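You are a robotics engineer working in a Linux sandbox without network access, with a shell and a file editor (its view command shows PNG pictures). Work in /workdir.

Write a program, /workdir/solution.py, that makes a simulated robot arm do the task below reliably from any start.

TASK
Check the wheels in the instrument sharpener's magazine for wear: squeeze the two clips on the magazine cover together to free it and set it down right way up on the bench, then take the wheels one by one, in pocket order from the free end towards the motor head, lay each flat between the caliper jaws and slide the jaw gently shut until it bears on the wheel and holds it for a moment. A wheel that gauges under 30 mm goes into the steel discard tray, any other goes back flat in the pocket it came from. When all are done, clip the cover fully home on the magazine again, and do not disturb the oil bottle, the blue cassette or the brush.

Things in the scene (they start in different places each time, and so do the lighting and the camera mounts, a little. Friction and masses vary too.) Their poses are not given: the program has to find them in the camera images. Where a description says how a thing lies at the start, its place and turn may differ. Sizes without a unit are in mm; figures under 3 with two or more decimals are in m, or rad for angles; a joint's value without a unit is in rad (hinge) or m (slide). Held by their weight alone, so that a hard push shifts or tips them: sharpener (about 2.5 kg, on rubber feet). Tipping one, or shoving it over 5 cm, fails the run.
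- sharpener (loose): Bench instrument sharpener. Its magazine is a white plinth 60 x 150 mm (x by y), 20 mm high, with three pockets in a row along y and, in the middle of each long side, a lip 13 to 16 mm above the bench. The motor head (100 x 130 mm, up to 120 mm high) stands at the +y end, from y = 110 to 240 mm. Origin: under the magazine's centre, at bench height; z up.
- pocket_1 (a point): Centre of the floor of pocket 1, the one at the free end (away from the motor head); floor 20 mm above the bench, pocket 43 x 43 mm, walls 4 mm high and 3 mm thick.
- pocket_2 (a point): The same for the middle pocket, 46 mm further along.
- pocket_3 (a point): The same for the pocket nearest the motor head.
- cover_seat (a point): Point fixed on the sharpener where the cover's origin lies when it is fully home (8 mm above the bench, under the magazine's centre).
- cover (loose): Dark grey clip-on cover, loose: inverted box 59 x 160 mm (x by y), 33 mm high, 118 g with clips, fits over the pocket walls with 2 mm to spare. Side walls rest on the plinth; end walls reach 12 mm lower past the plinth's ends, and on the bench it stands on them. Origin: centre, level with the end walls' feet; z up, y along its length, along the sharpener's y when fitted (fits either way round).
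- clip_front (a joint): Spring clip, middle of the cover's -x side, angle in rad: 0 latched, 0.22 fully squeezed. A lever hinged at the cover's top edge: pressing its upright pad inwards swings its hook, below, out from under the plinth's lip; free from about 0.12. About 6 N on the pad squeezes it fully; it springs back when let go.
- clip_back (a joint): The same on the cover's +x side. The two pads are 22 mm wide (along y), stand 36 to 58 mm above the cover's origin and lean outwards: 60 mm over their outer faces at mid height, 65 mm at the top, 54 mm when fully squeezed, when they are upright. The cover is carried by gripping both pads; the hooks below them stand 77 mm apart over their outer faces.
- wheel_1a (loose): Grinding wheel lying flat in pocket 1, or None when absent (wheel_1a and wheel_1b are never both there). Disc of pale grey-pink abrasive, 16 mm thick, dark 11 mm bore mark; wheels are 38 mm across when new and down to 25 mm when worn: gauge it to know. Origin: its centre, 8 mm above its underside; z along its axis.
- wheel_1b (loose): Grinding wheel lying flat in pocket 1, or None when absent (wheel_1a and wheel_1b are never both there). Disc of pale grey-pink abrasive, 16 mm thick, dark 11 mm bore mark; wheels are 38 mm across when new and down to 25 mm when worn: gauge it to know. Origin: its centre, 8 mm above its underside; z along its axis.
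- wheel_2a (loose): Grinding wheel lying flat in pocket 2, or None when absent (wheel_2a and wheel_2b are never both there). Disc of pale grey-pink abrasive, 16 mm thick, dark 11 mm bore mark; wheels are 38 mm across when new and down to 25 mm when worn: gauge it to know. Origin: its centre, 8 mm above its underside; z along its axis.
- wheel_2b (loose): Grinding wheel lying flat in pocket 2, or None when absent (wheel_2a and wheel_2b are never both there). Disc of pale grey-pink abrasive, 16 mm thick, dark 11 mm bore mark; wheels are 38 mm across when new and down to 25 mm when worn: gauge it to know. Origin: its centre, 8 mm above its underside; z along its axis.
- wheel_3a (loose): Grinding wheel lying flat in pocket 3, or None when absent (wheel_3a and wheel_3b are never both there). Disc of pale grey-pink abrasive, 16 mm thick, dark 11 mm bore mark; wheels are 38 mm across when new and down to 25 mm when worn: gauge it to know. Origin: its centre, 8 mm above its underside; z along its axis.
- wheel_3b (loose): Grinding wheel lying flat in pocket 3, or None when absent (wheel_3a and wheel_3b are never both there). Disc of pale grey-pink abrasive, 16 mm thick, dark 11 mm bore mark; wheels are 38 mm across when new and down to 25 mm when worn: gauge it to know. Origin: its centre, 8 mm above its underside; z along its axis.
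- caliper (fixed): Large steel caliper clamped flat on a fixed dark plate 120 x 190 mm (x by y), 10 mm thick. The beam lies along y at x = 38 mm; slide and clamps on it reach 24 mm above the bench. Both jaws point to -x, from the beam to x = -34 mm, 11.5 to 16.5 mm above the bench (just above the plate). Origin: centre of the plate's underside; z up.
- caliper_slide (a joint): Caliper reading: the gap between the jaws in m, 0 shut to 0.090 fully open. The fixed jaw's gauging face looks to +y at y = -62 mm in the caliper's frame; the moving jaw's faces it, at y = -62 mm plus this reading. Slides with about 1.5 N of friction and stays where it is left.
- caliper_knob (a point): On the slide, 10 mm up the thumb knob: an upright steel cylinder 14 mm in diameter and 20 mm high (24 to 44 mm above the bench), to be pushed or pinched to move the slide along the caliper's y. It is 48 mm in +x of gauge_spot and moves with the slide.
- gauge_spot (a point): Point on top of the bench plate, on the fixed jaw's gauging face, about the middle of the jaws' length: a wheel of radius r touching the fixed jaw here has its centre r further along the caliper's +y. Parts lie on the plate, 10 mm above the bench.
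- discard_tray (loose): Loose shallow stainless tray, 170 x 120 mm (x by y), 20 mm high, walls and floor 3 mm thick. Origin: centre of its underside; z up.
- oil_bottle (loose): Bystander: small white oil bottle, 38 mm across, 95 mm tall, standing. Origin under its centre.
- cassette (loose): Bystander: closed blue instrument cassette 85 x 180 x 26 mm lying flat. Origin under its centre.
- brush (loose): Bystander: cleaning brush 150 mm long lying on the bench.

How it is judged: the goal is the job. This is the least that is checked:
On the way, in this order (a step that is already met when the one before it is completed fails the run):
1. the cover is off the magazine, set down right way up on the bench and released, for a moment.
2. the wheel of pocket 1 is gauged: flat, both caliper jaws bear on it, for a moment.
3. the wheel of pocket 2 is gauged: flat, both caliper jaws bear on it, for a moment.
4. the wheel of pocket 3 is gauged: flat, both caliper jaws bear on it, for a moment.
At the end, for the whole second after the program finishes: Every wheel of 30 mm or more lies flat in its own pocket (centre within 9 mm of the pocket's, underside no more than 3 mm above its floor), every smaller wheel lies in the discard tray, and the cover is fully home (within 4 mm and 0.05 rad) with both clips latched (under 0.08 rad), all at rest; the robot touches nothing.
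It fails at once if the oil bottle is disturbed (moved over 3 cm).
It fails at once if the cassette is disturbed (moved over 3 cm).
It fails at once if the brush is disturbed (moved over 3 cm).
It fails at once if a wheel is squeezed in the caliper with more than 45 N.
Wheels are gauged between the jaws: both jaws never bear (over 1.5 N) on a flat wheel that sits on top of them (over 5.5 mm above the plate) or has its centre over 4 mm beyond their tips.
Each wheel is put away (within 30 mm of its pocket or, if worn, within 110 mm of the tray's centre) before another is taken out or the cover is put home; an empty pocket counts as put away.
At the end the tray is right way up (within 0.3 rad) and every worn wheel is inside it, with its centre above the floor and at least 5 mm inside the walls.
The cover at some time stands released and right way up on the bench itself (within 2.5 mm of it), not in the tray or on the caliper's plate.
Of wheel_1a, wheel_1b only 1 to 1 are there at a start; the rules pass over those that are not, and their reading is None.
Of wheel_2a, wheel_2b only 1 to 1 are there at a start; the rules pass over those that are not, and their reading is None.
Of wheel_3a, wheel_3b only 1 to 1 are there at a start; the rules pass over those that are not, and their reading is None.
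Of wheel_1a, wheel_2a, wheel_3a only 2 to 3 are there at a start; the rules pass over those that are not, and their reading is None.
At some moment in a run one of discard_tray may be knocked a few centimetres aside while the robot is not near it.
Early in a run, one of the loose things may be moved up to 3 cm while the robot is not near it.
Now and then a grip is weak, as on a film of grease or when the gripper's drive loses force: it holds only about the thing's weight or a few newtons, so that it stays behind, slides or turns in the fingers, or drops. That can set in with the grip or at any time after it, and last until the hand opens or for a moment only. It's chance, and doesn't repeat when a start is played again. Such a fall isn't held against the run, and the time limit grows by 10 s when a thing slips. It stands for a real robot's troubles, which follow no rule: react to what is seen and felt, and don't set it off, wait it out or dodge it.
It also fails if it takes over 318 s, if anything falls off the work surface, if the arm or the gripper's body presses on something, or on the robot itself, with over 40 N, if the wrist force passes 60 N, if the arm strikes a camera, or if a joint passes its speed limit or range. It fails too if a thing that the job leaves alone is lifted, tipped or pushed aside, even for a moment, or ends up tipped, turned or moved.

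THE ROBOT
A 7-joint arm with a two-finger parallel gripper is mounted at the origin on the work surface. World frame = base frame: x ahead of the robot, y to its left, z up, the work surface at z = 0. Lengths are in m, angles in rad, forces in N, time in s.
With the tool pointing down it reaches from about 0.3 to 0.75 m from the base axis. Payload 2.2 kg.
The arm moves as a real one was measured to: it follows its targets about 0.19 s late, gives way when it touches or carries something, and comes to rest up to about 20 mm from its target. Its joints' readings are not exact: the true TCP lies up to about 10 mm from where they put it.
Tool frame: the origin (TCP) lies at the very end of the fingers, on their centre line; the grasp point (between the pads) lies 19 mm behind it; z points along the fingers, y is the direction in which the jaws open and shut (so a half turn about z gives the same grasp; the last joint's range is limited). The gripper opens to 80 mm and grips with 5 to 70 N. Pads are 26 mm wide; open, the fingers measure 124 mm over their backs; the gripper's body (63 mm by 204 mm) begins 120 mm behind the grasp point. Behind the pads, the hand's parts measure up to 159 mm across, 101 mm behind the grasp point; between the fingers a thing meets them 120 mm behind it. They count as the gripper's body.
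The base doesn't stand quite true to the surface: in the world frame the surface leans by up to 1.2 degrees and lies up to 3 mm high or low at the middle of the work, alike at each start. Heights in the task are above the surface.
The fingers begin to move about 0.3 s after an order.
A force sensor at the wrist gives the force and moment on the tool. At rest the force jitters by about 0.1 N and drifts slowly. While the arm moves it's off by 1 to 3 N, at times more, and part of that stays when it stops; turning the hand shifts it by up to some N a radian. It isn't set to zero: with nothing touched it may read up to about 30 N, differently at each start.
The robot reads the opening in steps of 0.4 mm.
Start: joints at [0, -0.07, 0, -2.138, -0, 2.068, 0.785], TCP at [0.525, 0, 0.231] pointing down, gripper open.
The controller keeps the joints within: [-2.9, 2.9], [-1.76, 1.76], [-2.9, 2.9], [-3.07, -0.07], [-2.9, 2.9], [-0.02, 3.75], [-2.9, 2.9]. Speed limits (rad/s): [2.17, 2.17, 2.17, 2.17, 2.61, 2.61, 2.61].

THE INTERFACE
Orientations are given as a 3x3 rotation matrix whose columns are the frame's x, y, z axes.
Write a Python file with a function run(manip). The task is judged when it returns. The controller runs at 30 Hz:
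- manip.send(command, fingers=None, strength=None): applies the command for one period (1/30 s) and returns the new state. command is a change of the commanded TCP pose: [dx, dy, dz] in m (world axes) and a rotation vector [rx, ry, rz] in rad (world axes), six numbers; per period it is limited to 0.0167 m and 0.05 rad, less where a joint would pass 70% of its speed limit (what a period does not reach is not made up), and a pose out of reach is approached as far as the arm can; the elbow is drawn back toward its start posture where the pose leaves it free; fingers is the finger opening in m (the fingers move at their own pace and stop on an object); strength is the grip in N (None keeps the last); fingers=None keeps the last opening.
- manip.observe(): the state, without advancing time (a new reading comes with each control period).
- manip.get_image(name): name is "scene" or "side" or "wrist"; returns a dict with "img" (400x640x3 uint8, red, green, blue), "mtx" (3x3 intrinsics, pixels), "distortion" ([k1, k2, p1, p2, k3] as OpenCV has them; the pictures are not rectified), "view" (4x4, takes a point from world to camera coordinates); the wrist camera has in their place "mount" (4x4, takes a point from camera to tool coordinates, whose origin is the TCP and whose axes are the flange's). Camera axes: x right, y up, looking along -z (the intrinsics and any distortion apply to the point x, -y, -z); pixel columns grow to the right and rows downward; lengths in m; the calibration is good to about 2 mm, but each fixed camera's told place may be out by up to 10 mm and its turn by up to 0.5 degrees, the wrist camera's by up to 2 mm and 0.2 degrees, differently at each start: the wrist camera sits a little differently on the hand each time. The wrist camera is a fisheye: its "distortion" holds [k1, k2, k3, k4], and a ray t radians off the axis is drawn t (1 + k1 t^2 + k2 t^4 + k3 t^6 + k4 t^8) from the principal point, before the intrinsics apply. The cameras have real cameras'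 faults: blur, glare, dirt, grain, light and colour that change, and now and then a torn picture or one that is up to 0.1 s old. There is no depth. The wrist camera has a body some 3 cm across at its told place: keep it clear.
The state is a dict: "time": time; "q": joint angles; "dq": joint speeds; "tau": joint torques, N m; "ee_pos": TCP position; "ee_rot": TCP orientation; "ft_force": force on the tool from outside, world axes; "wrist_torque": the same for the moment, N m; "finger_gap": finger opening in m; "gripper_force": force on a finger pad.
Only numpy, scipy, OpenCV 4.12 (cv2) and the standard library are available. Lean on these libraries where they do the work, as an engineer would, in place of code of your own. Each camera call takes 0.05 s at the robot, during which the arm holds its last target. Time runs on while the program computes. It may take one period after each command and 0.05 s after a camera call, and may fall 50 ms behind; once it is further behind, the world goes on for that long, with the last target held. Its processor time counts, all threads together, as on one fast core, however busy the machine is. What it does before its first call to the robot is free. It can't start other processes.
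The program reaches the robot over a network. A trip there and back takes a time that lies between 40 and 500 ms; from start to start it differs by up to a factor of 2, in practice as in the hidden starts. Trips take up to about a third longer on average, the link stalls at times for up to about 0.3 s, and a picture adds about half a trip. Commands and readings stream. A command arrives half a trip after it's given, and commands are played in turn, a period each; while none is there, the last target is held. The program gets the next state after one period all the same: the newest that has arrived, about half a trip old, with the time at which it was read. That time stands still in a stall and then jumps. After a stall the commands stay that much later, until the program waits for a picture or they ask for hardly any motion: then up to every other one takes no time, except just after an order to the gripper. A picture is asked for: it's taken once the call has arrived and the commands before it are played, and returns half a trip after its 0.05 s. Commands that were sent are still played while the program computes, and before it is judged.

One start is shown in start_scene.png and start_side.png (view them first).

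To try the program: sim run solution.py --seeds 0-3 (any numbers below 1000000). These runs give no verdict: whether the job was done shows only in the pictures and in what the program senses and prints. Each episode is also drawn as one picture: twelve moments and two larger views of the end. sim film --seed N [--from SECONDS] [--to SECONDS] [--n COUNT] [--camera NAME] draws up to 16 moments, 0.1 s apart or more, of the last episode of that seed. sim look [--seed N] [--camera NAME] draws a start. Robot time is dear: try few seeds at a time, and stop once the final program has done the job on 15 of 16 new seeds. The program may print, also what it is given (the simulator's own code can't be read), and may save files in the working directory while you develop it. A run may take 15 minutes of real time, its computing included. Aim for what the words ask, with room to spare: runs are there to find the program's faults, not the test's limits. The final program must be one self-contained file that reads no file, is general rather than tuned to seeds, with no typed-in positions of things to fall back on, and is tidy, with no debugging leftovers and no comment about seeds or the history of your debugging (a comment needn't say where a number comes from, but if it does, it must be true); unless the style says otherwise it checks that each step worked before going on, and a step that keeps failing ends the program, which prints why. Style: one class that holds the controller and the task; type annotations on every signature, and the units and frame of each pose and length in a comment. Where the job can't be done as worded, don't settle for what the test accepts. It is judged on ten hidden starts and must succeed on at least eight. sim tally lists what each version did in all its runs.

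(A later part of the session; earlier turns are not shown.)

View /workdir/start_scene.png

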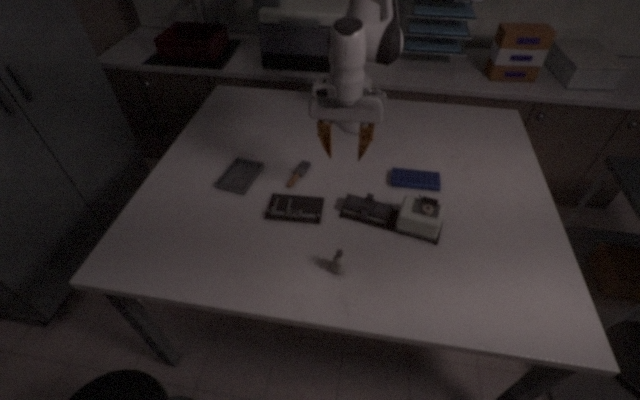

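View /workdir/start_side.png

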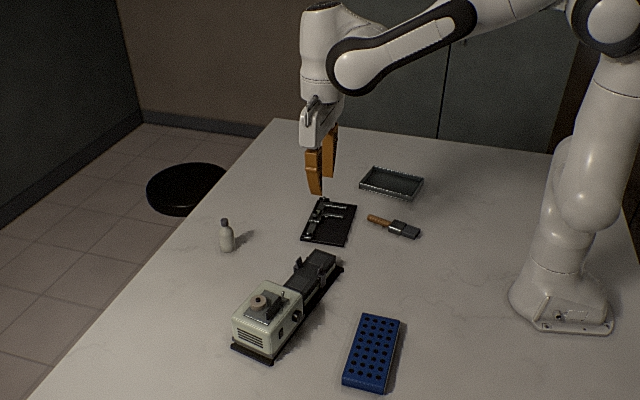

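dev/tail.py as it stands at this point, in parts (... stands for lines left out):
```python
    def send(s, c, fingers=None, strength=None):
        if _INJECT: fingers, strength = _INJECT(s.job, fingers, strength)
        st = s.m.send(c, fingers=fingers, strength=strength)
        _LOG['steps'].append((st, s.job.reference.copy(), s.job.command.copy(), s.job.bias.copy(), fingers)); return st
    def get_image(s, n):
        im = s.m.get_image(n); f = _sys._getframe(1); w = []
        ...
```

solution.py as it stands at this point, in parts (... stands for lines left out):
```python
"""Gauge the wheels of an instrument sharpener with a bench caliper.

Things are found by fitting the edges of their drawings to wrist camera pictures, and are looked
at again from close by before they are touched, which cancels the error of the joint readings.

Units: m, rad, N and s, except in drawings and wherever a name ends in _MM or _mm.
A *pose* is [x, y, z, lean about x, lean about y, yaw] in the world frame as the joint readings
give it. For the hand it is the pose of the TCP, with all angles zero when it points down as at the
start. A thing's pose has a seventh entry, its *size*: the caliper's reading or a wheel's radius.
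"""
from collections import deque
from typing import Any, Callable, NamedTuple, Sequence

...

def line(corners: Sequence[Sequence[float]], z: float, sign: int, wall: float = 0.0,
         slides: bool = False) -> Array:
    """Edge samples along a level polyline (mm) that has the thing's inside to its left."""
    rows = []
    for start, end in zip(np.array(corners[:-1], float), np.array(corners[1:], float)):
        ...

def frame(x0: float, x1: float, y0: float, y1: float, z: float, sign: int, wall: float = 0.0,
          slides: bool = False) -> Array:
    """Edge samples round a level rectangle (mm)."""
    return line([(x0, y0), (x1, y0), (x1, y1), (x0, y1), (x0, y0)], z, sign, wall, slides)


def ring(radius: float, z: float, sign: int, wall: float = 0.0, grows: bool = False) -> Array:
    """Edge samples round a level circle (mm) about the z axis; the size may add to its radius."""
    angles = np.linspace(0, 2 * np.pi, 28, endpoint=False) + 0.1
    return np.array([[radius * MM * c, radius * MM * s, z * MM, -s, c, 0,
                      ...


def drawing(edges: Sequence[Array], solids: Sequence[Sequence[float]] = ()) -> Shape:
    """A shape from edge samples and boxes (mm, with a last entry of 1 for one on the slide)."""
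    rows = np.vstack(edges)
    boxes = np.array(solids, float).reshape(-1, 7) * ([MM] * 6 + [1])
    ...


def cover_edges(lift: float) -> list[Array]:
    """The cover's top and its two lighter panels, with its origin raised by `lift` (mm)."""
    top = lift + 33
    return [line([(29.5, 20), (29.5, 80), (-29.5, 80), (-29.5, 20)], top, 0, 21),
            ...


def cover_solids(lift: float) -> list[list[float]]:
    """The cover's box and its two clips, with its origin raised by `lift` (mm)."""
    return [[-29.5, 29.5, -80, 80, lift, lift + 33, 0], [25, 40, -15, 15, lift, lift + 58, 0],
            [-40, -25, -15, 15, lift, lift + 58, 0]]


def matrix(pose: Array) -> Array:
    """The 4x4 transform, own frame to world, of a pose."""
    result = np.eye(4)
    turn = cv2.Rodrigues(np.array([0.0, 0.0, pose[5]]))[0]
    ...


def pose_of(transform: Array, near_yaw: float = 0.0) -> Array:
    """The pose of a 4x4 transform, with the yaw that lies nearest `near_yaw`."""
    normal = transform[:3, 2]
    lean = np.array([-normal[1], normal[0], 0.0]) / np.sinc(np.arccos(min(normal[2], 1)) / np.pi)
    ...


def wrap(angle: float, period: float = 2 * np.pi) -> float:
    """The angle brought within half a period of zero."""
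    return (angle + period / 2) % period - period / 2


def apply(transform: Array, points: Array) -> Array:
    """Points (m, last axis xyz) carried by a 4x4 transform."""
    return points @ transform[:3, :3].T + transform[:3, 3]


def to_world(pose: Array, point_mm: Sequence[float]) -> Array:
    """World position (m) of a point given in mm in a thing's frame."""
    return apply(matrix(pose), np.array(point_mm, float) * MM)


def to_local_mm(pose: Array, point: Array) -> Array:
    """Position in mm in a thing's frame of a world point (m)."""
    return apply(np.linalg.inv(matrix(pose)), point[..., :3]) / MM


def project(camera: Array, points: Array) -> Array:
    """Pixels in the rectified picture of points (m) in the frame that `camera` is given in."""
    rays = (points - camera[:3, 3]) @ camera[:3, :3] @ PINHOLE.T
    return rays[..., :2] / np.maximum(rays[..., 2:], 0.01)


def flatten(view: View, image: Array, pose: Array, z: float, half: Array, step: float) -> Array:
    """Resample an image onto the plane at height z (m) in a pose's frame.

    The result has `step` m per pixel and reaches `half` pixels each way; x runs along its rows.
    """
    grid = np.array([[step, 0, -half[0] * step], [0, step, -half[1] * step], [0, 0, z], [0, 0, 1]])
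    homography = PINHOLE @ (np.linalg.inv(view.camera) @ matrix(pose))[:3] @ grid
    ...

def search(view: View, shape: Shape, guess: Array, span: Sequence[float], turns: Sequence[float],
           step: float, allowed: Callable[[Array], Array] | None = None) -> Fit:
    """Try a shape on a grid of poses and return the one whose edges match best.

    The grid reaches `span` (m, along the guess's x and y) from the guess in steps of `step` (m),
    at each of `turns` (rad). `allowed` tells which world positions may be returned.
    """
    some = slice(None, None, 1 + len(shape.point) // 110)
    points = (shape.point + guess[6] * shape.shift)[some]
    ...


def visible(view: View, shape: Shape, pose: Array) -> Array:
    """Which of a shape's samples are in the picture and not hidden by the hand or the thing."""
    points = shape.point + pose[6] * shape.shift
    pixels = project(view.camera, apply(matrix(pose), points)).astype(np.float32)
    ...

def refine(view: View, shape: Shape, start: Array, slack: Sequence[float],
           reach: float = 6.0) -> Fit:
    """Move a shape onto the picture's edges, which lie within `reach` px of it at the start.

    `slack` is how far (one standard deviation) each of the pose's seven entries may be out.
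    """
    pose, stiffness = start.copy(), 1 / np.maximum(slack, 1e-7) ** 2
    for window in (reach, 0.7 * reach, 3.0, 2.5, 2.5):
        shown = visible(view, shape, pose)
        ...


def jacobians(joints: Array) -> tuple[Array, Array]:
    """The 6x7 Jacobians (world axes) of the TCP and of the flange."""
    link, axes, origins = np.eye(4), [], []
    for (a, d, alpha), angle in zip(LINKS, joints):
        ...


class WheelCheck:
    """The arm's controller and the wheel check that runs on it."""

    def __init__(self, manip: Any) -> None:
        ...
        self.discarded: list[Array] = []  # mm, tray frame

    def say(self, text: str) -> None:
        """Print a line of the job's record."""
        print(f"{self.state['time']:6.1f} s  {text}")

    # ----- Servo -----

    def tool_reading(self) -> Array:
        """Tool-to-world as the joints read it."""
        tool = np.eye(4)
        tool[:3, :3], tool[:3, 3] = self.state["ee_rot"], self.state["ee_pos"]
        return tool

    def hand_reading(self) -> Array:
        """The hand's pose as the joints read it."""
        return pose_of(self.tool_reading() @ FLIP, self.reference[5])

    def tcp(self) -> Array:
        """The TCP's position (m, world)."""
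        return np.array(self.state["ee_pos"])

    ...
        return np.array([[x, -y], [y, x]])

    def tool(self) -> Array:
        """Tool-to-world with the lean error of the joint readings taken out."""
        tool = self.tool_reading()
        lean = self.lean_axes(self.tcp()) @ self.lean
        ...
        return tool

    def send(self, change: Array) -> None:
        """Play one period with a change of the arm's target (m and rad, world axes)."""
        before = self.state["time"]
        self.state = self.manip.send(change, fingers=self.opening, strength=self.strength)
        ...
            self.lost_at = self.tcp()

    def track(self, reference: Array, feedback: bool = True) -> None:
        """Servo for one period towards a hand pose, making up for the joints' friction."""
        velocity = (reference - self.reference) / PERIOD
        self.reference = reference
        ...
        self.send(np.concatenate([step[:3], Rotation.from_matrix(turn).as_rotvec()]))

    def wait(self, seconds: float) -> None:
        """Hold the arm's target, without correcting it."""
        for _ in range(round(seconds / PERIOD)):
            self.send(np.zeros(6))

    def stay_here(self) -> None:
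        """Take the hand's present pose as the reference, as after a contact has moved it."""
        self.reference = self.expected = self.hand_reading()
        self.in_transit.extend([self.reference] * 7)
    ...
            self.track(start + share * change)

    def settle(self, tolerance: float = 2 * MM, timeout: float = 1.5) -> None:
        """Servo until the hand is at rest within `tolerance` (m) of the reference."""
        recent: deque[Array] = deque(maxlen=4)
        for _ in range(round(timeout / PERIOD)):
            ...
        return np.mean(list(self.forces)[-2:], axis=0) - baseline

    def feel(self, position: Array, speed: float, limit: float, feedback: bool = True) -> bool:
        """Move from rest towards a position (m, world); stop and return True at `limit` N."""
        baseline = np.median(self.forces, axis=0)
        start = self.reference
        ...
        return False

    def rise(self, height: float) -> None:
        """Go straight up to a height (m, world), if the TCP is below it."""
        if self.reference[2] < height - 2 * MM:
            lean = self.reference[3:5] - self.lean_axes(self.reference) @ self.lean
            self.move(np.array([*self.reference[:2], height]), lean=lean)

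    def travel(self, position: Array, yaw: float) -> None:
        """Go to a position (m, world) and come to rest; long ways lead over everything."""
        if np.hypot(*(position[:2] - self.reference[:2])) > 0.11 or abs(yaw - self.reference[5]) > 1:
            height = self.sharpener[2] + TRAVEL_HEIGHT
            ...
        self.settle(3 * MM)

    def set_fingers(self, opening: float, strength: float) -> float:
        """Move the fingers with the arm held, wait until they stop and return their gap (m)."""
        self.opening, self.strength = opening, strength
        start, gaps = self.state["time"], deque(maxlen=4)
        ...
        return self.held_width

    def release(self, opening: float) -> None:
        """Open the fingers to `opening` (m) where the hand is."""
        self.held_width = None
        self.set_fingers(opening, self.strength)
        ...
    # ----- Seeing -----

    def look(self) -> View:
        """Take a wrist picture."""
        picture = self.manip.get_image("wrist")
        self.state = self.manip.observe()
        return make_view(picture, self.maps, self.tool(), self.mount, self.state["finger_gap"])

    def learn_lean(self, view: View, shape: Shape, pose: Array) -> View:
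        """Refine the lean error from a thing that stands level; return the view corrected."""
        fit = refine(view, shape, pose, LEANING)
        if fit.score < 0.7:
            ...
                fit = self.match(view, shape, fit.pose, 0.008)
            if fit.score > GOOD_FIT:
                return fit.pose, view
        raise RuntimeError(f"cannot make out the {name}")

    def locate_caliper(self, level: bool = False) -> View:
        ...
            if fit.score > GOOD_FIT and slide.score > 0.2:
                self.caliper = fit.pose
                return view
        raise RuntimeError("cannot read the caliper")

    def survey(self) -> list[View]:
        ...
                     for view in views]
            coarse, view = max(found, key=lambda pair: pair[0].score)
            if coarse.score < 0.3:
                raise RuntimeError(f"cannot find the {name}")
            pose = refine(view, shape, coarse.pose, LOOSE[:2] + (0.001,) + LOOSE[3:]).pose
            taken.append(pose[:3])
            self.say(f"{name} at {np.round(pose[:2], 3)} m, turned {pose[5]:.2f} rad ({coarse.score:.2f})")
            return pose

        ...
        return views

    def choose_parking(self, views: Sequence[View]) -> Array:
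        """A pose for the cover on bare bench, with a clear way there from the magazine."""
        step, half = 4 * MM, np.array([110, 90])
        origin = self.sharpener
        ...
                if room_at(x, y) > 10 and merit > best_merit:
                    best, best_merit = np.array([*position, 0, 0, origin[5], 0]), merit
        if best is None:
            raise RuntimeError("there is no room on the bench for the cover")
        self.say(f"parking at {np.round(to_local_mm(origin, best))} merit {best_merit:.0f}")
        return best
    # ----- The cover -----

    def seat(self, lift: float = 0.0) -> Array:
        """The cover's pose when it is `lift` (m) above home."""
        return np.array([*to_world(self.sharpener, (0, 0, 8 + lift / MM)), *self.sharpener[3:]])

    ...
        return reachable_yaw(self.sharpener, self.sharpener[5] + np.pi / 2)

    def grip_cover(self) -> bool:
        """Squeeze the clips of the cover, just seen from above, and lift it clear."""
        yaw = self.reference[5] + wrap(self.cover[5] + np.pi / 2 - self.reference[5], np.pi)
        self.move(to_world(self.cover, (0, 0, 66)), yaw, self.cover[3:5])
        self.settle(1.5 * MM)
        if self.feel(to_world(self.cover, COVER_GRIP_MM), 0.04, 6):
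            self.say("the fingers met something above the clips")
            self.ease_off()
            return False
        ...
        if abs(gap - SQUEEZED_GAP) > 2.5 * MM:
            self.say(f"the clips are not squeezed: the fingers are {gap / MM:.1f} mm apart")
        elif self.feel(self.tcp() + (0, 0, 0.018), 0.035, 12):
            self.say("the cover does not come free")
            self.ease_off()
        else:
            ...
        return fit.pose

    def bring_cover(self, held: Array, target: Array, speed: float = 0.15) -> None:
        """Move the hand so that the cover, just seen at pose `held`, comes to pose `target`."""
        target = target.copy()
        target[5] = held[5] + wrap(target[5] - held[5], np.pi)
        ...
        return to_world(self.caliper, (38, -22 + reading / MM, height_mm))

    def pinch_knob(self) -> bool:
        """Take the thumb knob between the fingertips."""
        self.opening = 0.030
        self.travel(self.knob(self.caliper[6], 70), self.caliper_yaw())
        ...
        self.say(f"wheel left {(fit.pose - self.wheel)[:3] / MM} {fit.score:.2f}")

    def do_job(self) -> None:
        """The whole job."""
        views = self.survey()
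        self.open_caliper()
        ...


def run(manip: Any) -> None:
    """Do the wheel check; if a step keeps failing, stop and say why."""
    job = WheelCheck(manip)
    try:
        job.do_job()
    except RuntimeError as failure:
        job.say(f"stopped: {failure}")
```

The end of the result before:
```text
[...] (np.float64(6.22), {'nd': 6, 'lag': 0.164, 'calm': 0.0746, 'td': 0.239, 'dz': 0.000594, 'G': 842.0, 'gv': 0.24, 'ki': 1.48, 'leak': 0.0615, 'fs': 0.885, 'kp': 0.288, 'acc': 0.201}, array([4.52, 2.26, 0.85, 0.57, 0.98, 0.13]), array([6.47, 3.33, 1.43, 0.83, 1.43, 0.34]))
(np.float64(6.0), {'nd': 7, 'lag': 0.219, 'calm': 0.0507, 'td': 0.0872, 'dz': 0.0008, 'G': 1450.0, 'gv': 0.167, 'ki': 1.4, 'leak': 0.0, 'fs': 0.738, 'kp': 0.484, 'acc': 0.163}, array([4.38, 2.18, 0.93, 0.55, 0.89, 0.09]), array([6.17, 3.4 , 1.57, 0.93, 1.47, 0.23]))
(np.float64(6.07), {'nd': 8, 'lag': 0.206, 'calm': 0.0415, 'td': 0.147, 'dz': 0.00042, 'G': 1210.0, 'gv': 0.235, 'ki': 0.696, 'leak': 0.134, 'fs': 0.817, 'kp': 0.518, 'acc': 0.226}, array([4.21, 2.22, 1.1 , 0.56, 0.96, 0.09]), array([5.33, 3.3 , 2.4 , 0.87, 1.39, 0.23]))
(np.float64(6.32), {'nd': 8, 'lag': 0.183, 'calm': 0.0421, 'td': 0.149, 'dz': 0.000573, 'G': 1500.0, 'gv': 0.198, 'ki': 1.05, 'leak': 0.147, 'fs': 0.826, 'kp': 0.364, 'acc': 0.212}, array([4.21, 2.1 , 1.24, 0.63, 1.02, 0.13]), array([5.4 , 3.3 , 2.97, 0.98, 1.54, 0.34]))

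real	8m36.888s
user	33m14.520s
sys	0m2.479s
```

```bash
cd /workdir; cat > solution.py <<'E'
"""Gauge the wheels of an instrument sharpener with a bench caliper.

Things are found by fitting the edges of their drawings to wrist camera pictures. Each is looked
at again from close by before it is touched, which cancels the error of the joint readings, and
once more afterwards to check the step.

Units are m, rad, N and s, except in the drawings and where a name ends in _MM or _mm.
A *pose* is [x, y, z, lean about x, lean about y, yaw] in the world frame. The hand's pose is that
of the TCP, with all angles zero when it points down as at the start. A thing's pose has a seventh
entry, its *size*: the caliper's reading, a wheel's radius or how far a clip is pressed in.
"""
from collections import deque
from typing import Any, Callable, NamedTuple, Sequence

import cv2
import numpy as np
from scipy.spatial.transform import Rotation

Array = np.ndarray
MM = 1e-3
PERIOD = 1 / 30
UP = np.array([0.0, 0.0, 1.0])
FLIP = np.diag([1.0, -1.0, -1.0, 1.0])  # half turn about x

# A rectified wrist picture: RGB, brightness, 1 where nothing on the hand hides the scene, the
# least relative slope of `tone` per pixel that counts as an edge, camera-to-world (OpenCV axes).
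View = NamedTuple("View", [("colour", Array), ("tone", Array), ("clear", Array),
                           ("noise", float), ("camera", Array)])
# Samples of a thing's level edges, in its own frame (m): place, direction (the inside is to the
# left), motion per unit of size, contrast (+1 brighter inside, -1 darker, 0 either) and height of
# the wall below. `solids` are its boxes [x0, x1, y0, y1, z0, z1, y motion per unit of size].
Shape = NamedTuple("Shape", [("point", Array), ("along", Array), ("shift", Array),
                             ("sign", Array), ("wall", Array), ("solids", Array)])
# A thing's pose, and how well (0 to 1) its edges match the picture there.
Fit = NamedTuple("Fit", [("pose", Array), ("score", float)])
# Where a wheel lies: the name of the thing under it and its centre in that thing's frame (mm).
Place = NamedTuple("Place", [("thing", str), ("spot_mm", Sequence[float])])


# -------------------------------------------------------------------------------------------------
# Drawings: mm, in each thing's own frame


def line(corners: Sequence[Sequence[float]], z: float, sign: int, wall: float = 0.0,
         shift: Sequence[float] = (0, 0)) -> Array:
    """Edge samples along a level polyline (mm) that has the thing's inside to its left."""
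    rows = []
    for start, end in zip(np.array(corners[:-1], float), np.array(corners[1:], float)):
        length = np.linalg.norm(end - start)
        count = max(1, round(length / 3))
        for share in (np.arange(count) + 0.5) / count:
            rows.append([*(start + share * (end - start)) * MM, z * MM, *(end - start) / length, 0,
                         *shift, 0, sign, wall * MM])
    return np.array(rows, float)


def frame(x0: float, x1: float, y0: float, y1: float, z: float, sign: int, wall: float = 0.0,
          shift: Sequence[float] = (0, 0)) -> Array:
    """Edge samples round a level rectangle (mm)."""
    return line([(x0, y0), (x1, y0), (x1, y1), (x0, y1), (x0, y0)], z, sign, wall, shift)


def ring(radius: float, z: float, sign: int, wall: float = 0.0, grows: bool = False) -> Array:
    """Edge samples round a level circle (mm) about the z axis; the size may add to its radius."""
    angles = np.linspace(0, 2 * np.pi, 28, endpoint=False) + 0.1
    return np.array([[radius * MM * c, radius * MM * s, z * MM, -s, c, 0,
                      grows * c, grows * s, 0, sign, wall * MM]
                     for c, s in zip(np.cos(angles), np.sin(angles))])


def drawing(edges: Sequence[Array], solids: Sequence[Sequence[float]] = ()) -> Shape:
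    """A shape from edge samples and boxes (mm, with a last entry of 1 for one on the slide)."""
    rows = np.vstack(edges)
    boxes = np.array(solids, float).reshape(-1, 7) * ([MM] * 6 + [1])
    return Shape(rows[:, 0:3], rows[:, 3:6], rows[:, 6:9], rows[:, 9], rows[:, 10], boxes)


def cover_edges(lift: float) -> list[Array]:
    """The cover's top and its two lighter panels, with its origin raised by `lift` (mm)."""
    top = lift + 33
    return [line([(29.5, 20), (29.5, 80), (-29.5, 80), (-29.5, 20)], top, 0, 21),
            line([(-29.5, -20), (-29.5, -80), (29.5, -80), (29.5, -20)], top, 0, 21),
            frame(-17.7, 17.7, 26.3, 65.6, top + 2, 1),
            frame(-17.7, 17.7, -65.6, -26.3, top + 2, 1)]


def cover_solids(lift: float) -> list[list[float]]:
    """The cover's box and its two clips, with its origin raised by `lift` (mm)."""
    return [[-29.5, 29.5, -80, 80, lift, lift + 33, 0], [25, 43, -15, 15, lift, lift + 58, 0],
            [-43, -25, -15, 15, lift, lift + 58, 0]]


BASE_EDGES = [line([(-50, 105), (-50, -68)], 4.6, -1, 3), line([(50, -68), (50, 105)], 4.6, -1, 3),
              line([(-47, -85), (47, -85)], 4.6, -1, 3)]
HEAD_EDGE = line([(-40, 109.6), (40, 109.6)], 32, 1)  # where the white head meets its dark skirt
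BASE_SOLIDS = [[-50, 50, -85, 245, 0, 4.6, 0], [-52, 52, 110, 242, 0, 120, 0]]
PLINTH_EDGES = [line([(30, 16), (30, 75), (-30, 75), (-30, 16)], 20, 1, 15),
                line([(-30, -16), (-30, -75), (30, -75), (30, -16)], 20, 1, 15)]
PLINTH_SOLIDS = [[-30, 30, -75, 75, 0, 20, 0], [-24.5, 24.5, -70.5, 70.5, 20, 24, 0]]
SLIDE_EDGES = [line([(22, -45), (8, -45), (8, -52), (-34, -52), (-34, -62), (22, -62)],
                    16.5, 1, 5, (0, 1)),
               line([(53, -62), (53, -7)], 24, 1, 12, (0, 1)),
               line([(23, -7), (23, -44)], 24, 1, 12, (0, 1)),
               frame(27, 49, -61, -35, 24.5, -1, 0, (0, 1)),
               frame(32, 44, -57, -39, 25.5, 1, 0, (0, 1))]
PLATE_EDGES = [frame(-60, 60, -95, 95, 10, -1, 10),
               line([(28, -62), (-34, -62), (-34, -72), (8, -72), (8, -79), (22, -79)], 16.5, 1, 5),
               line([(47, -77), (47, 77)], 16.5, 1, 5), line([(29, 77), (29, -60)], 16.5, 1, 5)]
CALIPER_SOLIDS = [[-60, 60, -95, 95, 0, 10, 0], [29, 47, -79, 79, 10, 16.5, 0],
                  [-34, 29, -72, -62, 10, 16.5, 0], [-34, 29, -62, -52, 10, 16.5, 1],
                  [23, 53, -62, -7, 10, 24, 1], [31, 45, -29, -15, 24, 44, 1],
                  [23, 53, -95, -79, 10, 24, 0], [23, 53, 79, 95, 10, 24, 0]]

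COVER = drawing(cover_edges(0), cover_solids(0))
CLIP = drawing([frame(29.5, 32.5, -11, 11, 58, 1, 0, (-1, 0))])  # top of the pad on the +x side
CLOSED_SHARPENER = drawing(BASE_EDGES + cover_edges(8), BASE_SOLIDS + cover_solids(8))
OPEN_SHARPENER = drawing(BASE_EDGES + PLINTH_EDGES, BASE_SOLIDS + PLINTH_SOLIDS)
SHARPENER_BASE = drawing(BASE_EDGES + [HEAD_EDGE])  # what shows past a cover held over it
CALIPER = drawing(PLATE_EDGES + SLIDE_EDGES, CALIPER_SOLIDS)
PLATE = drawing(PLATE_EDGES, CALIPER_SOLIDS)
SLIDE = drawing(SLIDE_EDGES)
TRAY = drawing([frame(-85, 85, -60, 60, 20, 0, 20), frame(-82, 82, -57, 57, 20, 0),
                frame(-81.8, 81.8, -56.8, 56.8, 3, 0)],
               [[82, 85, -60, 60, 0, 20, 0], [-85, -82, -60, 60, 0, 20, 0],
                [-85, 85, 57, 60, 0, 20, 0], [-85, 85, -60, -57, 0, 20, 0]])
BORE = drawing([ring(5.5, 8, -1)])
WHEEL = drawing([ring(5.5, 8, -1), ring(0, 8, 0, 16, True)], [[-17, 17, -17, 17, -8, 8, 0]])
SHAPES = {"sharpener": OPEN_SHARPENER, "caliper": PLATE, "tray": TRAY, "cover": COVER}

# A finger's thickness against the distance from its tip, and half its width (mm, tool frame).
FINGER_PROFILE_MM = [(1.5, 0), (6.5, 10), (11.5, 20), (16, 30), (20, 40), (26, 60), (39, 82),
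                     (42, 125)]
FINGER_HALF_WIDTH_MM = 13


# -------------------------------------------------------------------------------------------------
# Geometry


def matrix(pose: Array) -> Array:
    """The 4x4 transform, own frame to world, of a pose."""
    result = np.eye(4)
    turn = cv2.Rodrigues(pose[5] * UP)[0]
    result[:3, :3] = cv2.Rodrigues(np.array([pose[3], pose[4], 0.0]))[0] @ turn
    result[:3, 3] = pose[:3]
    return result


def pose_of(transform: Array, near_yaw: float) -> Array:
    """The pose of a 4x4 transform, with the yaw that lies nearest `near_yaw`."""
    normal = transform[:3, 2]
    lean = np.array([-normal[1], normal[0], 0.0]) / np.sinc(np.arccos(min(normal[2], 1)) / np.pi)
    turn = cv2.Rodrigues(-lean)[0] @ transform[:3, :3]
    yaw = near_yaw + wrap(np.arctan2(turn[1, 0], turn[0, 0]) - near_yaw)
    return np.array([*transform[:3, 3], lean[0], lean[1], yaw])


def level_pose(position: Array, yaw: float = 0.0, size: float = 0.0) -> Array:
    """The pose of a thing that lies level at a position (m, world)."""
    return np.array([*position[:3], 0.0, 0.0, yaw, size])


def wrap(angle: float, period: float = 2 * np.pi) -> float:
    """The angle brought within half a period of zero."""
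    return (angle + period / 2) % period - period / 2


def heading(yaw: float) -> Array:
    """The level unit vector (world axes) at a yaw."""
    return np.array([np.cos(yaw), np.sin(yaw), 0.0])


def apply(transform: Array, points: Array) -> Array:
    """Points (m, last axis xyz) carried by a 4x4 transform."""
    return points @ transform[:3, :3].T + transform[:3, 3]


def to_world(pose: Array, point_mm: Sequence[float]) -> Array:
    """World position (m) of a point given in mm in a thing's frame."""
    return apply(matrix(pose), np.array(point_mm, float) * MM)


def to_local_mm(pose: Array, point: Array) -> Array:
    """Position in mm in a thing's frame of a world point (m)."""
    return apply(np.linalg.inv(matrix(pose)), point[..., :3]) / MM


def limits_of(box: Array, size: float) -> Array:
    """The low and the high corner (m, own frame) of one of a shape's solids."""
    return box[:6].reshape(3, 2).T + [0, box[6] * size, 0]


def height_under(things: Sequence[tuple[Shape, Array]], points: Array) -> Array:
    """Height (m, world) of the highest solid of the posed shapes at each point's x and y."""
    heights = np.full(len(points), -np.inf)
    for shape, pose in things:
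        local = to_local_mm(pose, points) * MM
        for low, high in (limits_of(box, pose[6]) for box in shape.solids):
            over = np.all((local[:, :2] > low[:2]) & (local[:, :2] < high[:2]), axis=1)
            heights[over] = np.maximum(heights[over], pose[2] + high[2])
    return heights


def triangulate(sightings: Sequence[tuple[Array, Array]]) -> Array:
    """The point (m, world) nearest to lines of sight, each given by two of its points."""
    rays = [(seen - eye) / np.linalg.norm(seen - eye) for eye, seen in sightings]
    across = [np.eye(3) - np.outer(ray, ray) for ray in rays]
    return np.linalg.solve(sum(across), sum(a @ eye for a, (eye, _) in zip(across, sightings)))


# -------------------------------------------------------------------------------------------------
# Vision

PINHOLE = np.array([[419.0, 0.0, 449.5], [0.0, 419.0, 279.5], [0.0, 0.0, 1.0]])  # px, rectified
PICTURE_SIZE = (900, 560)  # px, holds the whole fisheye picture
GOOD_FIT = 0.55
# How far the seven entries of a pose may be out (m and rad, one standard deviation).
LEVEL = (0.01, 0.01, 0.004, 0.002, 0.002, 0.03, 0)
LEANING = (0.01, 0.01, 0.004, 0.02, 0.02, 0.03, 0)
ASKEW = (0.01, 0.01, 0.015, 0.2, 0.2, 0.1, 0)
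SIDEWAYS = (0.003, 0.003, 0, 0, 0, 0, 0)


def project(camera: Array, points: Array) -> Array:
    """Pixels in the rectified picture of points (m) in the frame that `camera` is given in."""
    rays = (points - camera[:3, 3]) @ camera[:3, :3] @ PINHOLE.T
    return rays[..., :2] / np.maximum(rays[..., 2:], 0.01)


def hide(clear: Array, camera: Array, corners: Array) -> None:
    """Blank a convex body, given by its corners (m, the frame of `camera`), in a view's mask."""
    hull = cv2.convexHull(project(camera, corners).round().astype(np.int32))
    cv2.fillConvexPoly(clear, hull, 0)
    cv2.polylines(clear, [hull], True, 0, 7)


def hide_thing(view: View, shape: Shape, pose: Array) -> None:
    """Blank a thing's solids in a view's mask."""
    for low, high in (limits_of(box, pose[6]) for box in shape.solids):
        corners = np.array(np.meshgrid(*zip(low, high))).reshape(3, 8).T
        hide(view.clear, view.camera, apply(matrix(pose), corners))


def make_view(picture: dict[str, Any], maps: tuple[Array, Array], tool: Array, mount: Array,
              gap: float) -> View:
    """Rectify a wrist picture and mask the fingers, which are `gap` (m) apart.

    `tool` is tool-to-world and `mount` is camera-to-tool (OpenCV axes).
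    """
    colour = cv2.remap(picture["img"], *maps, cv2.INTER_CUBIC, borderMode=cv2.BORDER_REPLICATE)
    inside = np.pad(np.ones(np.array(picture["img"].shape[:2]) - 6, np.uint8), 3)
    clear = cv2.remap(inside, *maps, cv2.INTER_NEAREST)
    for side in (-1, 1):
        hide(clear, mount, MM * np.array([
            [x, side * (gap / MM / 2 + y), -back] for thickness, back in FINGER_PROFILE_MM
            for x in (-FINGER_HALF_WIDTH_MM, FINGER_HALF_WIDTH_MM) for y in (0, thickness)]))
    grey = cv2.cvtColor(colour, cv2.COLOR_RGB2GRAY).astype(np.float32)
    tone = cv2.GaussianBlur(grey, (0, 0), 0.7) + 20
    grain = np.median(np.abs(np.diff(np.log(tone[100:300:4, 150:750]))))
    return View(colour, tone, clear, max(0.008, 3.5 * float(grain)), tool @ mount)


def flatten(view: View, image: Array, pose: Array, z: float, half: Array, step: float) -> Array:
    """Resample an image onto the plane at height z (m) in a pose's frame.

    The result has `step` m per pixel and reaches `half` pixels each way; x runs along its rows.
    """
    grid = np.array([[step, 0, -half[0] * step], [0, step, -half[1] * step], [0, 0, z], [0, 0, 1]])
    homography = PINHOLE @ (np.linalg.inv(view.camera) @ matrix(pose))[:3] @ grid
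    return cv2.warpPerspective(image, homography, tuple(int(n) for n in 2 * half + 1),
                               flags=cv2.INTER_LINEAR | cv2.WARP_INVERSE_MAP)


def search(view: View, shape: Shape, guess: Array, span: Sequence[float], turns: Sequence[float],
           step: float, avoid: Sequence[tuple[Array, float]] = ()) -> Fit:
    """Try a shape on a grid of poses and return the one whose edges match best.

    The grid reaches `span` (m, along the guess's x and y) from the guess in steps of `step` (m),
    at each of `turns` (rad). `avoid` lists circles (centre and radius, m, world) to leave out.
    """
    some = slice(None, None, 1 + len(shape.point) // 110)
    points = (shape.point + guess[6] * shape.shift)[some]
    half = np.round(np.array(span) / step).astype(int)
    margin = int(np.linalg.norm(points[:, :2], axis=1).max() / step) + 3
    pixels_per_step = step * PINHOLE[0, 0] / (view.camera[2, 3] - guess[2])
    tone = cv2.GaussianBlur(np.log(view.tone), (0, 0), 0.5 * pixels_per_step)
    slopes = {}
    for z in np.unique(points[:, 2]):
        flat = flatten(view, tone, guess, z, half + margin, step)
        clear = cv2.erode(flatten(view, view.clear, guess, z, half + margin, step), None)
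        slope = np.array([cv2.Sobel(flat, -1, 1, 0), cv2.Sobel(flat, -1, 0, 1)]) / 8
        slopes[z] = slope * (clear / (np.hypot(*slope) + 0.03))
    width, height = 2 * half + 1
    xs, ys = np.meshgrid(*(np.arange(-n, n + 1) * step for n in half))
    places = apply(matrix(guess), np.dstack([xs, ys, np.zeros_like(xs)]))
    barred = np.zeros((height, width), np.float32)
    for centre, radius in avoid:
        barred[np.linalg.norm(places[..., :2] - centre[:2], axis=2) < radius] = -np.inf
    best = Fit(guess, 0.0)
    for turn in turns:
        spin = cv2.Rodrigues(turn * UP)[0].T
        cells = np.round(points @ spin / step).astype(int) + margin
        total = barred.copy()
        for (x, y, _), (tx, ty, _), z, sign in zip(cells, (shape.along[some] @ spin).tolist(),
                                                   points[:, 2], shape.sign[some].tolist()):
            dx, dy = slopes[z][:, y:y + height, x:x + width]
            inward = tx * dy - ty * dx
            total += sign * inward if sign else np.abs(inward)
        cell = np.unravel_index(np.argmax(total), total.shape)
        score = float(total[cell]) / len(points)
        if score > best.score:
            best = Fit(np.array([*places[cell], *guess[3:5], guess[5] + turn, guess[6]]), score)
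    return best


def visible(view: View, shape: Shape, pose: Array) -> Array:
    """Which of a shape's samples are in the picture and not hidden by the hand or the thing."""
    points = shape.point + pose[6] * shape.shift
    pixels = project(view.camera, apply(matrix(pose), points)).astype(np.float32)
    shown = cv2.remap(view.clear, pixels[None], None, cv2.INTER_NEAREST)[0] > 0
    start = points + 1.2 * MM * UP
    ray = to_local_mm(pose, view.camera[:3, 3]) * MM - start + 1e-9
    for box in shape.solids:
        crossings = (limits_of(box, pose[6])[:, None] - start) / ray
        shown &= np.maximum(crossings.min(0).max(1), 0) > crossings.max(0).min(1)
    return shown


def find_edges(view: View, pixels: Array, along: Array, sign: Array,
               reach: float) -> tuple[Array, Array]:
    """Offset (px, to the inside) of the best edge within reach of each pixel, and if there is one."""
    offsets = np.arange(-reach - 1, reach + 1.25, 0.5)
    across = pixels[:, None] + offsets[:, None] * (along[:, ::-1] * [1, -1])[:, None]
    profile = sum(cv2.remap(view.tone, (across + side * along[:, None]).astype(np.float32), None,
                            cv2.INTER_LINEAR) for side in (-1.5, 0, 1.5)) / 3
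    slope = (profile[:, 2:] - profile[:, :-2]) / (profile.mean(1, keepdims=True) + 1)
    slope = np.where(sign[:, None] == 0, np.abs(slope), sign[:, None] * slope)
    peaks = (slope[:, 1:-1] >= slope[:, :-2]) & (slope[:, 1:-1] > slope[:, 2:])
    nearness = np.exp(-0.7 * (offsets[2:-2] / reach) ** 2)
    merit = np.sqrt(np.maximum(slope[:, 1:-1], 0)) * nearness * peaks
    column, row = merit.argmax(1), np.arange(len(slope))
    before, peak, after = (slope[row, column + k] for k in range(3))
    between = 0.25 * (before - after) / np.minimum(before - 2 * peak + after, -1e-6)
    found = peaks[row, column] & (peak > view.noise)
    return np.where(found, offsets[column + 2] + between, 0), found


def refine(view: View, shape: Shape, start: Array, slack: Sequence[float],
           reach: float = 6.0) -> Fit:
    """Move a shape onto the picture's edges, which lie within `reach` px of it at the start.

    `slack` is how far each entry of the pose may be out. The score is the share of the edges
    along x, or of those along y if that is less, that were found where the shape ends up.
    """
    pose, stiffness = start.copy(), 1 / np.maximum(slack, 1e-7) ** 2
    for window in (reach, 0.7 * reach, 3.0, 2.5, 2.5):
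        shown = visible(view, shape, pose)
        if shown.sum() < 8:
            return Fit(start, 0.0)
        point, along, shift, sign, wall = (part[shown] for part in shape[:5])

        def pixels_at(trial: Array, offset: Array | float = 0.0) -> Array:
            return project(view.camera, apply(matrix(trial), point + trial[6] * shift + offset))

        pixels = pixels_at(pose)
        tangent = pixels_at(pose, along * MM) - pixels
        tangent /= np.linalg.norm(tangent, axis=1, keepdims=True)
        inward = tangent[:, ::-1] * [1, -1]
        # Where a wall faces the camera, the edge seen may be its top or its foot.
        wall_px = ((pixels - pixels_at(pose, -np.outer(wall, UP))) * inward).sum(1)
        trust = 1 / (1 + (np.maximum(wall_px, 0) / 1.2) ** 2)
        offset, found = find_edges(view, pixels, tangent, sign, window)
        slopes = np.array([((pixels_at(pose + 1e-5 * axis) - pixels) * inward).sum(1) / 1e-5
                           for axis in np.eye(7)])
        change = np.zeros(7)
        for _ in range(6):
            miss = offset - change @ slopes
            weighted = slopes * found * trust / (1 + (3 * miss / window) ** 2) ** 2
            change = np.linalg.solve(weighted @ slopes.T + np.diag(stiffness),
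                                     weighted @ offset + stiffness * (start - pose))
        pose += change
    hit = found & (np.abs(offset - change @ slopes) < 1.0)
    lengthwise = np.abs(along[:, 1]) > np.abs(along[:, 0])
    return Fit(pose, min(float((trust * hit)[group].sum() / (trust[group].sum() + 1))
                         for group in (lengthwise, ~lengthwise)))


def match(view: View, shape: Shape, guess: Array, span: float,
          slack: Sequence[float] = LEVEL) -> Fit:
    """Fit a shape that lies within `span` (m) of a guess, turned by up to 5 rad per m of span."""
    step = max(2 * MM, span / 25)
    turns = np.arange(-5 * span, 5.01 * span, 20 * step)
    start = search(view, shape, guess, (span, span), turns - turns.mean(), step).pose
    return refine(view, shape, start, slack)


def match_bore(view: View, guess: Array, span: float) -> Fit:
    """Fit a wheel, by its bore mark, at the height of a guess and within `span` (m) of it."""
    coarse = search(view, BORE, guess, (span, span), [0], 0.8 * MM)
    fit = refine(view, BORE, coarse.pose, SIDEWAYS, 3)
    return Fit(fit.pose, fit.score if coarse.score > 0.45 else 0.0)


def spot_wheel(view: View, guess: Array, others: Sequence[Array]) -> Array | None:
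    """The pose of a wheel anywhere in a view that is none of the `others`, if there is one."""
    eye = view.camera[:3, 3]
    avoid = [(eye + (other[:3] - eye) * (guess[2] - eye[2]) / (other[2] - eye[2]), 0.010)
             for other in others]
    light = np.median(view.colour[view.clear > 0][::50], axis=0) + 1
    for _ in range(5):
        coarse = search(view, WHEEL, guess, (0.14, 0.2), [0], 1.5 * MM, avoid)
        fit = match_bore(view, coarse.pose, 0.003)
        face = project(view.camera, apply(matrix(fit.pose), ring(9, 8, 0)[:, :3]))
        red, _, blue = (cv2.remap(view.colour, face[None].astype(np.float32), None,
                                  cv2.INTER_LINEAR)[0] / light).T
        even_and_pale = np.percentile(red, 15) > max(0.35, 0.7 * np.percentile(red, 85))
        if fit.score > GOOD_FIT and even_and_pale and np.median(red - 0.95 * blue) > 0:
            return fit.pose
        avoid.append((coarse.pose, 0.012))
    return None


def room_map_mm(views: Sequence[View], origin: Array, half: Array, step: float) -> Array:
    """Distance (mm) to the nearest thing or unseen spot, on the grid that `flatten` makes."""
    seen = np.zeros(2 * half[::-1] + 1, bool)
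    marked = seen.copy()
    for view in views:
        smooth = np.log(cv2.GaussianBlur(view.colour, (0, 0), 1.6).astype(np.float32) + 20)
        flat = flatten(view, smooth, origin, 0, half, step)
        shown = cv2.erode(flatten(view, view.clear, origin, 0, half, step), np.ones((5, 5))) > 0
        seen |= shown
        marked |= shown & (cv2.morphologyEx(flat, cv2.MORPH_GRADIENT, np.ones((3, 3))).max(2) > 0.2)
    return cv2.distanceTransform(np.uint8(seen & ~marked), cv2.DIST_L2, 5) * step / MM


# -------------------------------------------------------------------------------------------------
# The arm

# Modified Denavit-Hartenberg rows (a in m, d in m, alpha in rad).
LINKS = [(0, 0.333, 0), (0, 0, -np.pi / 2), (0, 0.316, np.pi / 2), (0.0825, 0, np.pi / 2),
         (-0.0825, 0.384, -np.pi / 2), (0, 0, np.pi / 2), (0.088, 0, np.pi / 2)]
FLANGE_LENGTH, TOOL_LENGTH = 0.107, 0.2053  # m along the last axis: to the flange, on to the TCP
# The arm is drawn to its target by a spring in each joint and one at the flange, against dry
# friction and some steady loads. The figures were fitted to its readings in test moves.
JOINT_SPRING = np.diag([40.0, 30, 50, 25, 35, 25, 10])  # N m/rad
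FLANGE_SPRING = np.diag([400.0, 400, 400, 15, 15, 15])  # N/m and N m/rad
JOINT_FRICTION = np.array([0.58, 1.15, 0.5, 0.9, 0.68, 0.83, 0.42])  # N m
JOINT_LOAD = np.array([-0.05, -0.66, 0.19, 0.12, 0.02, 0.07, 0.13])  # N m
HAND_WEIGHT = 1.5  # N, the part of it that the arm does not carry by itself
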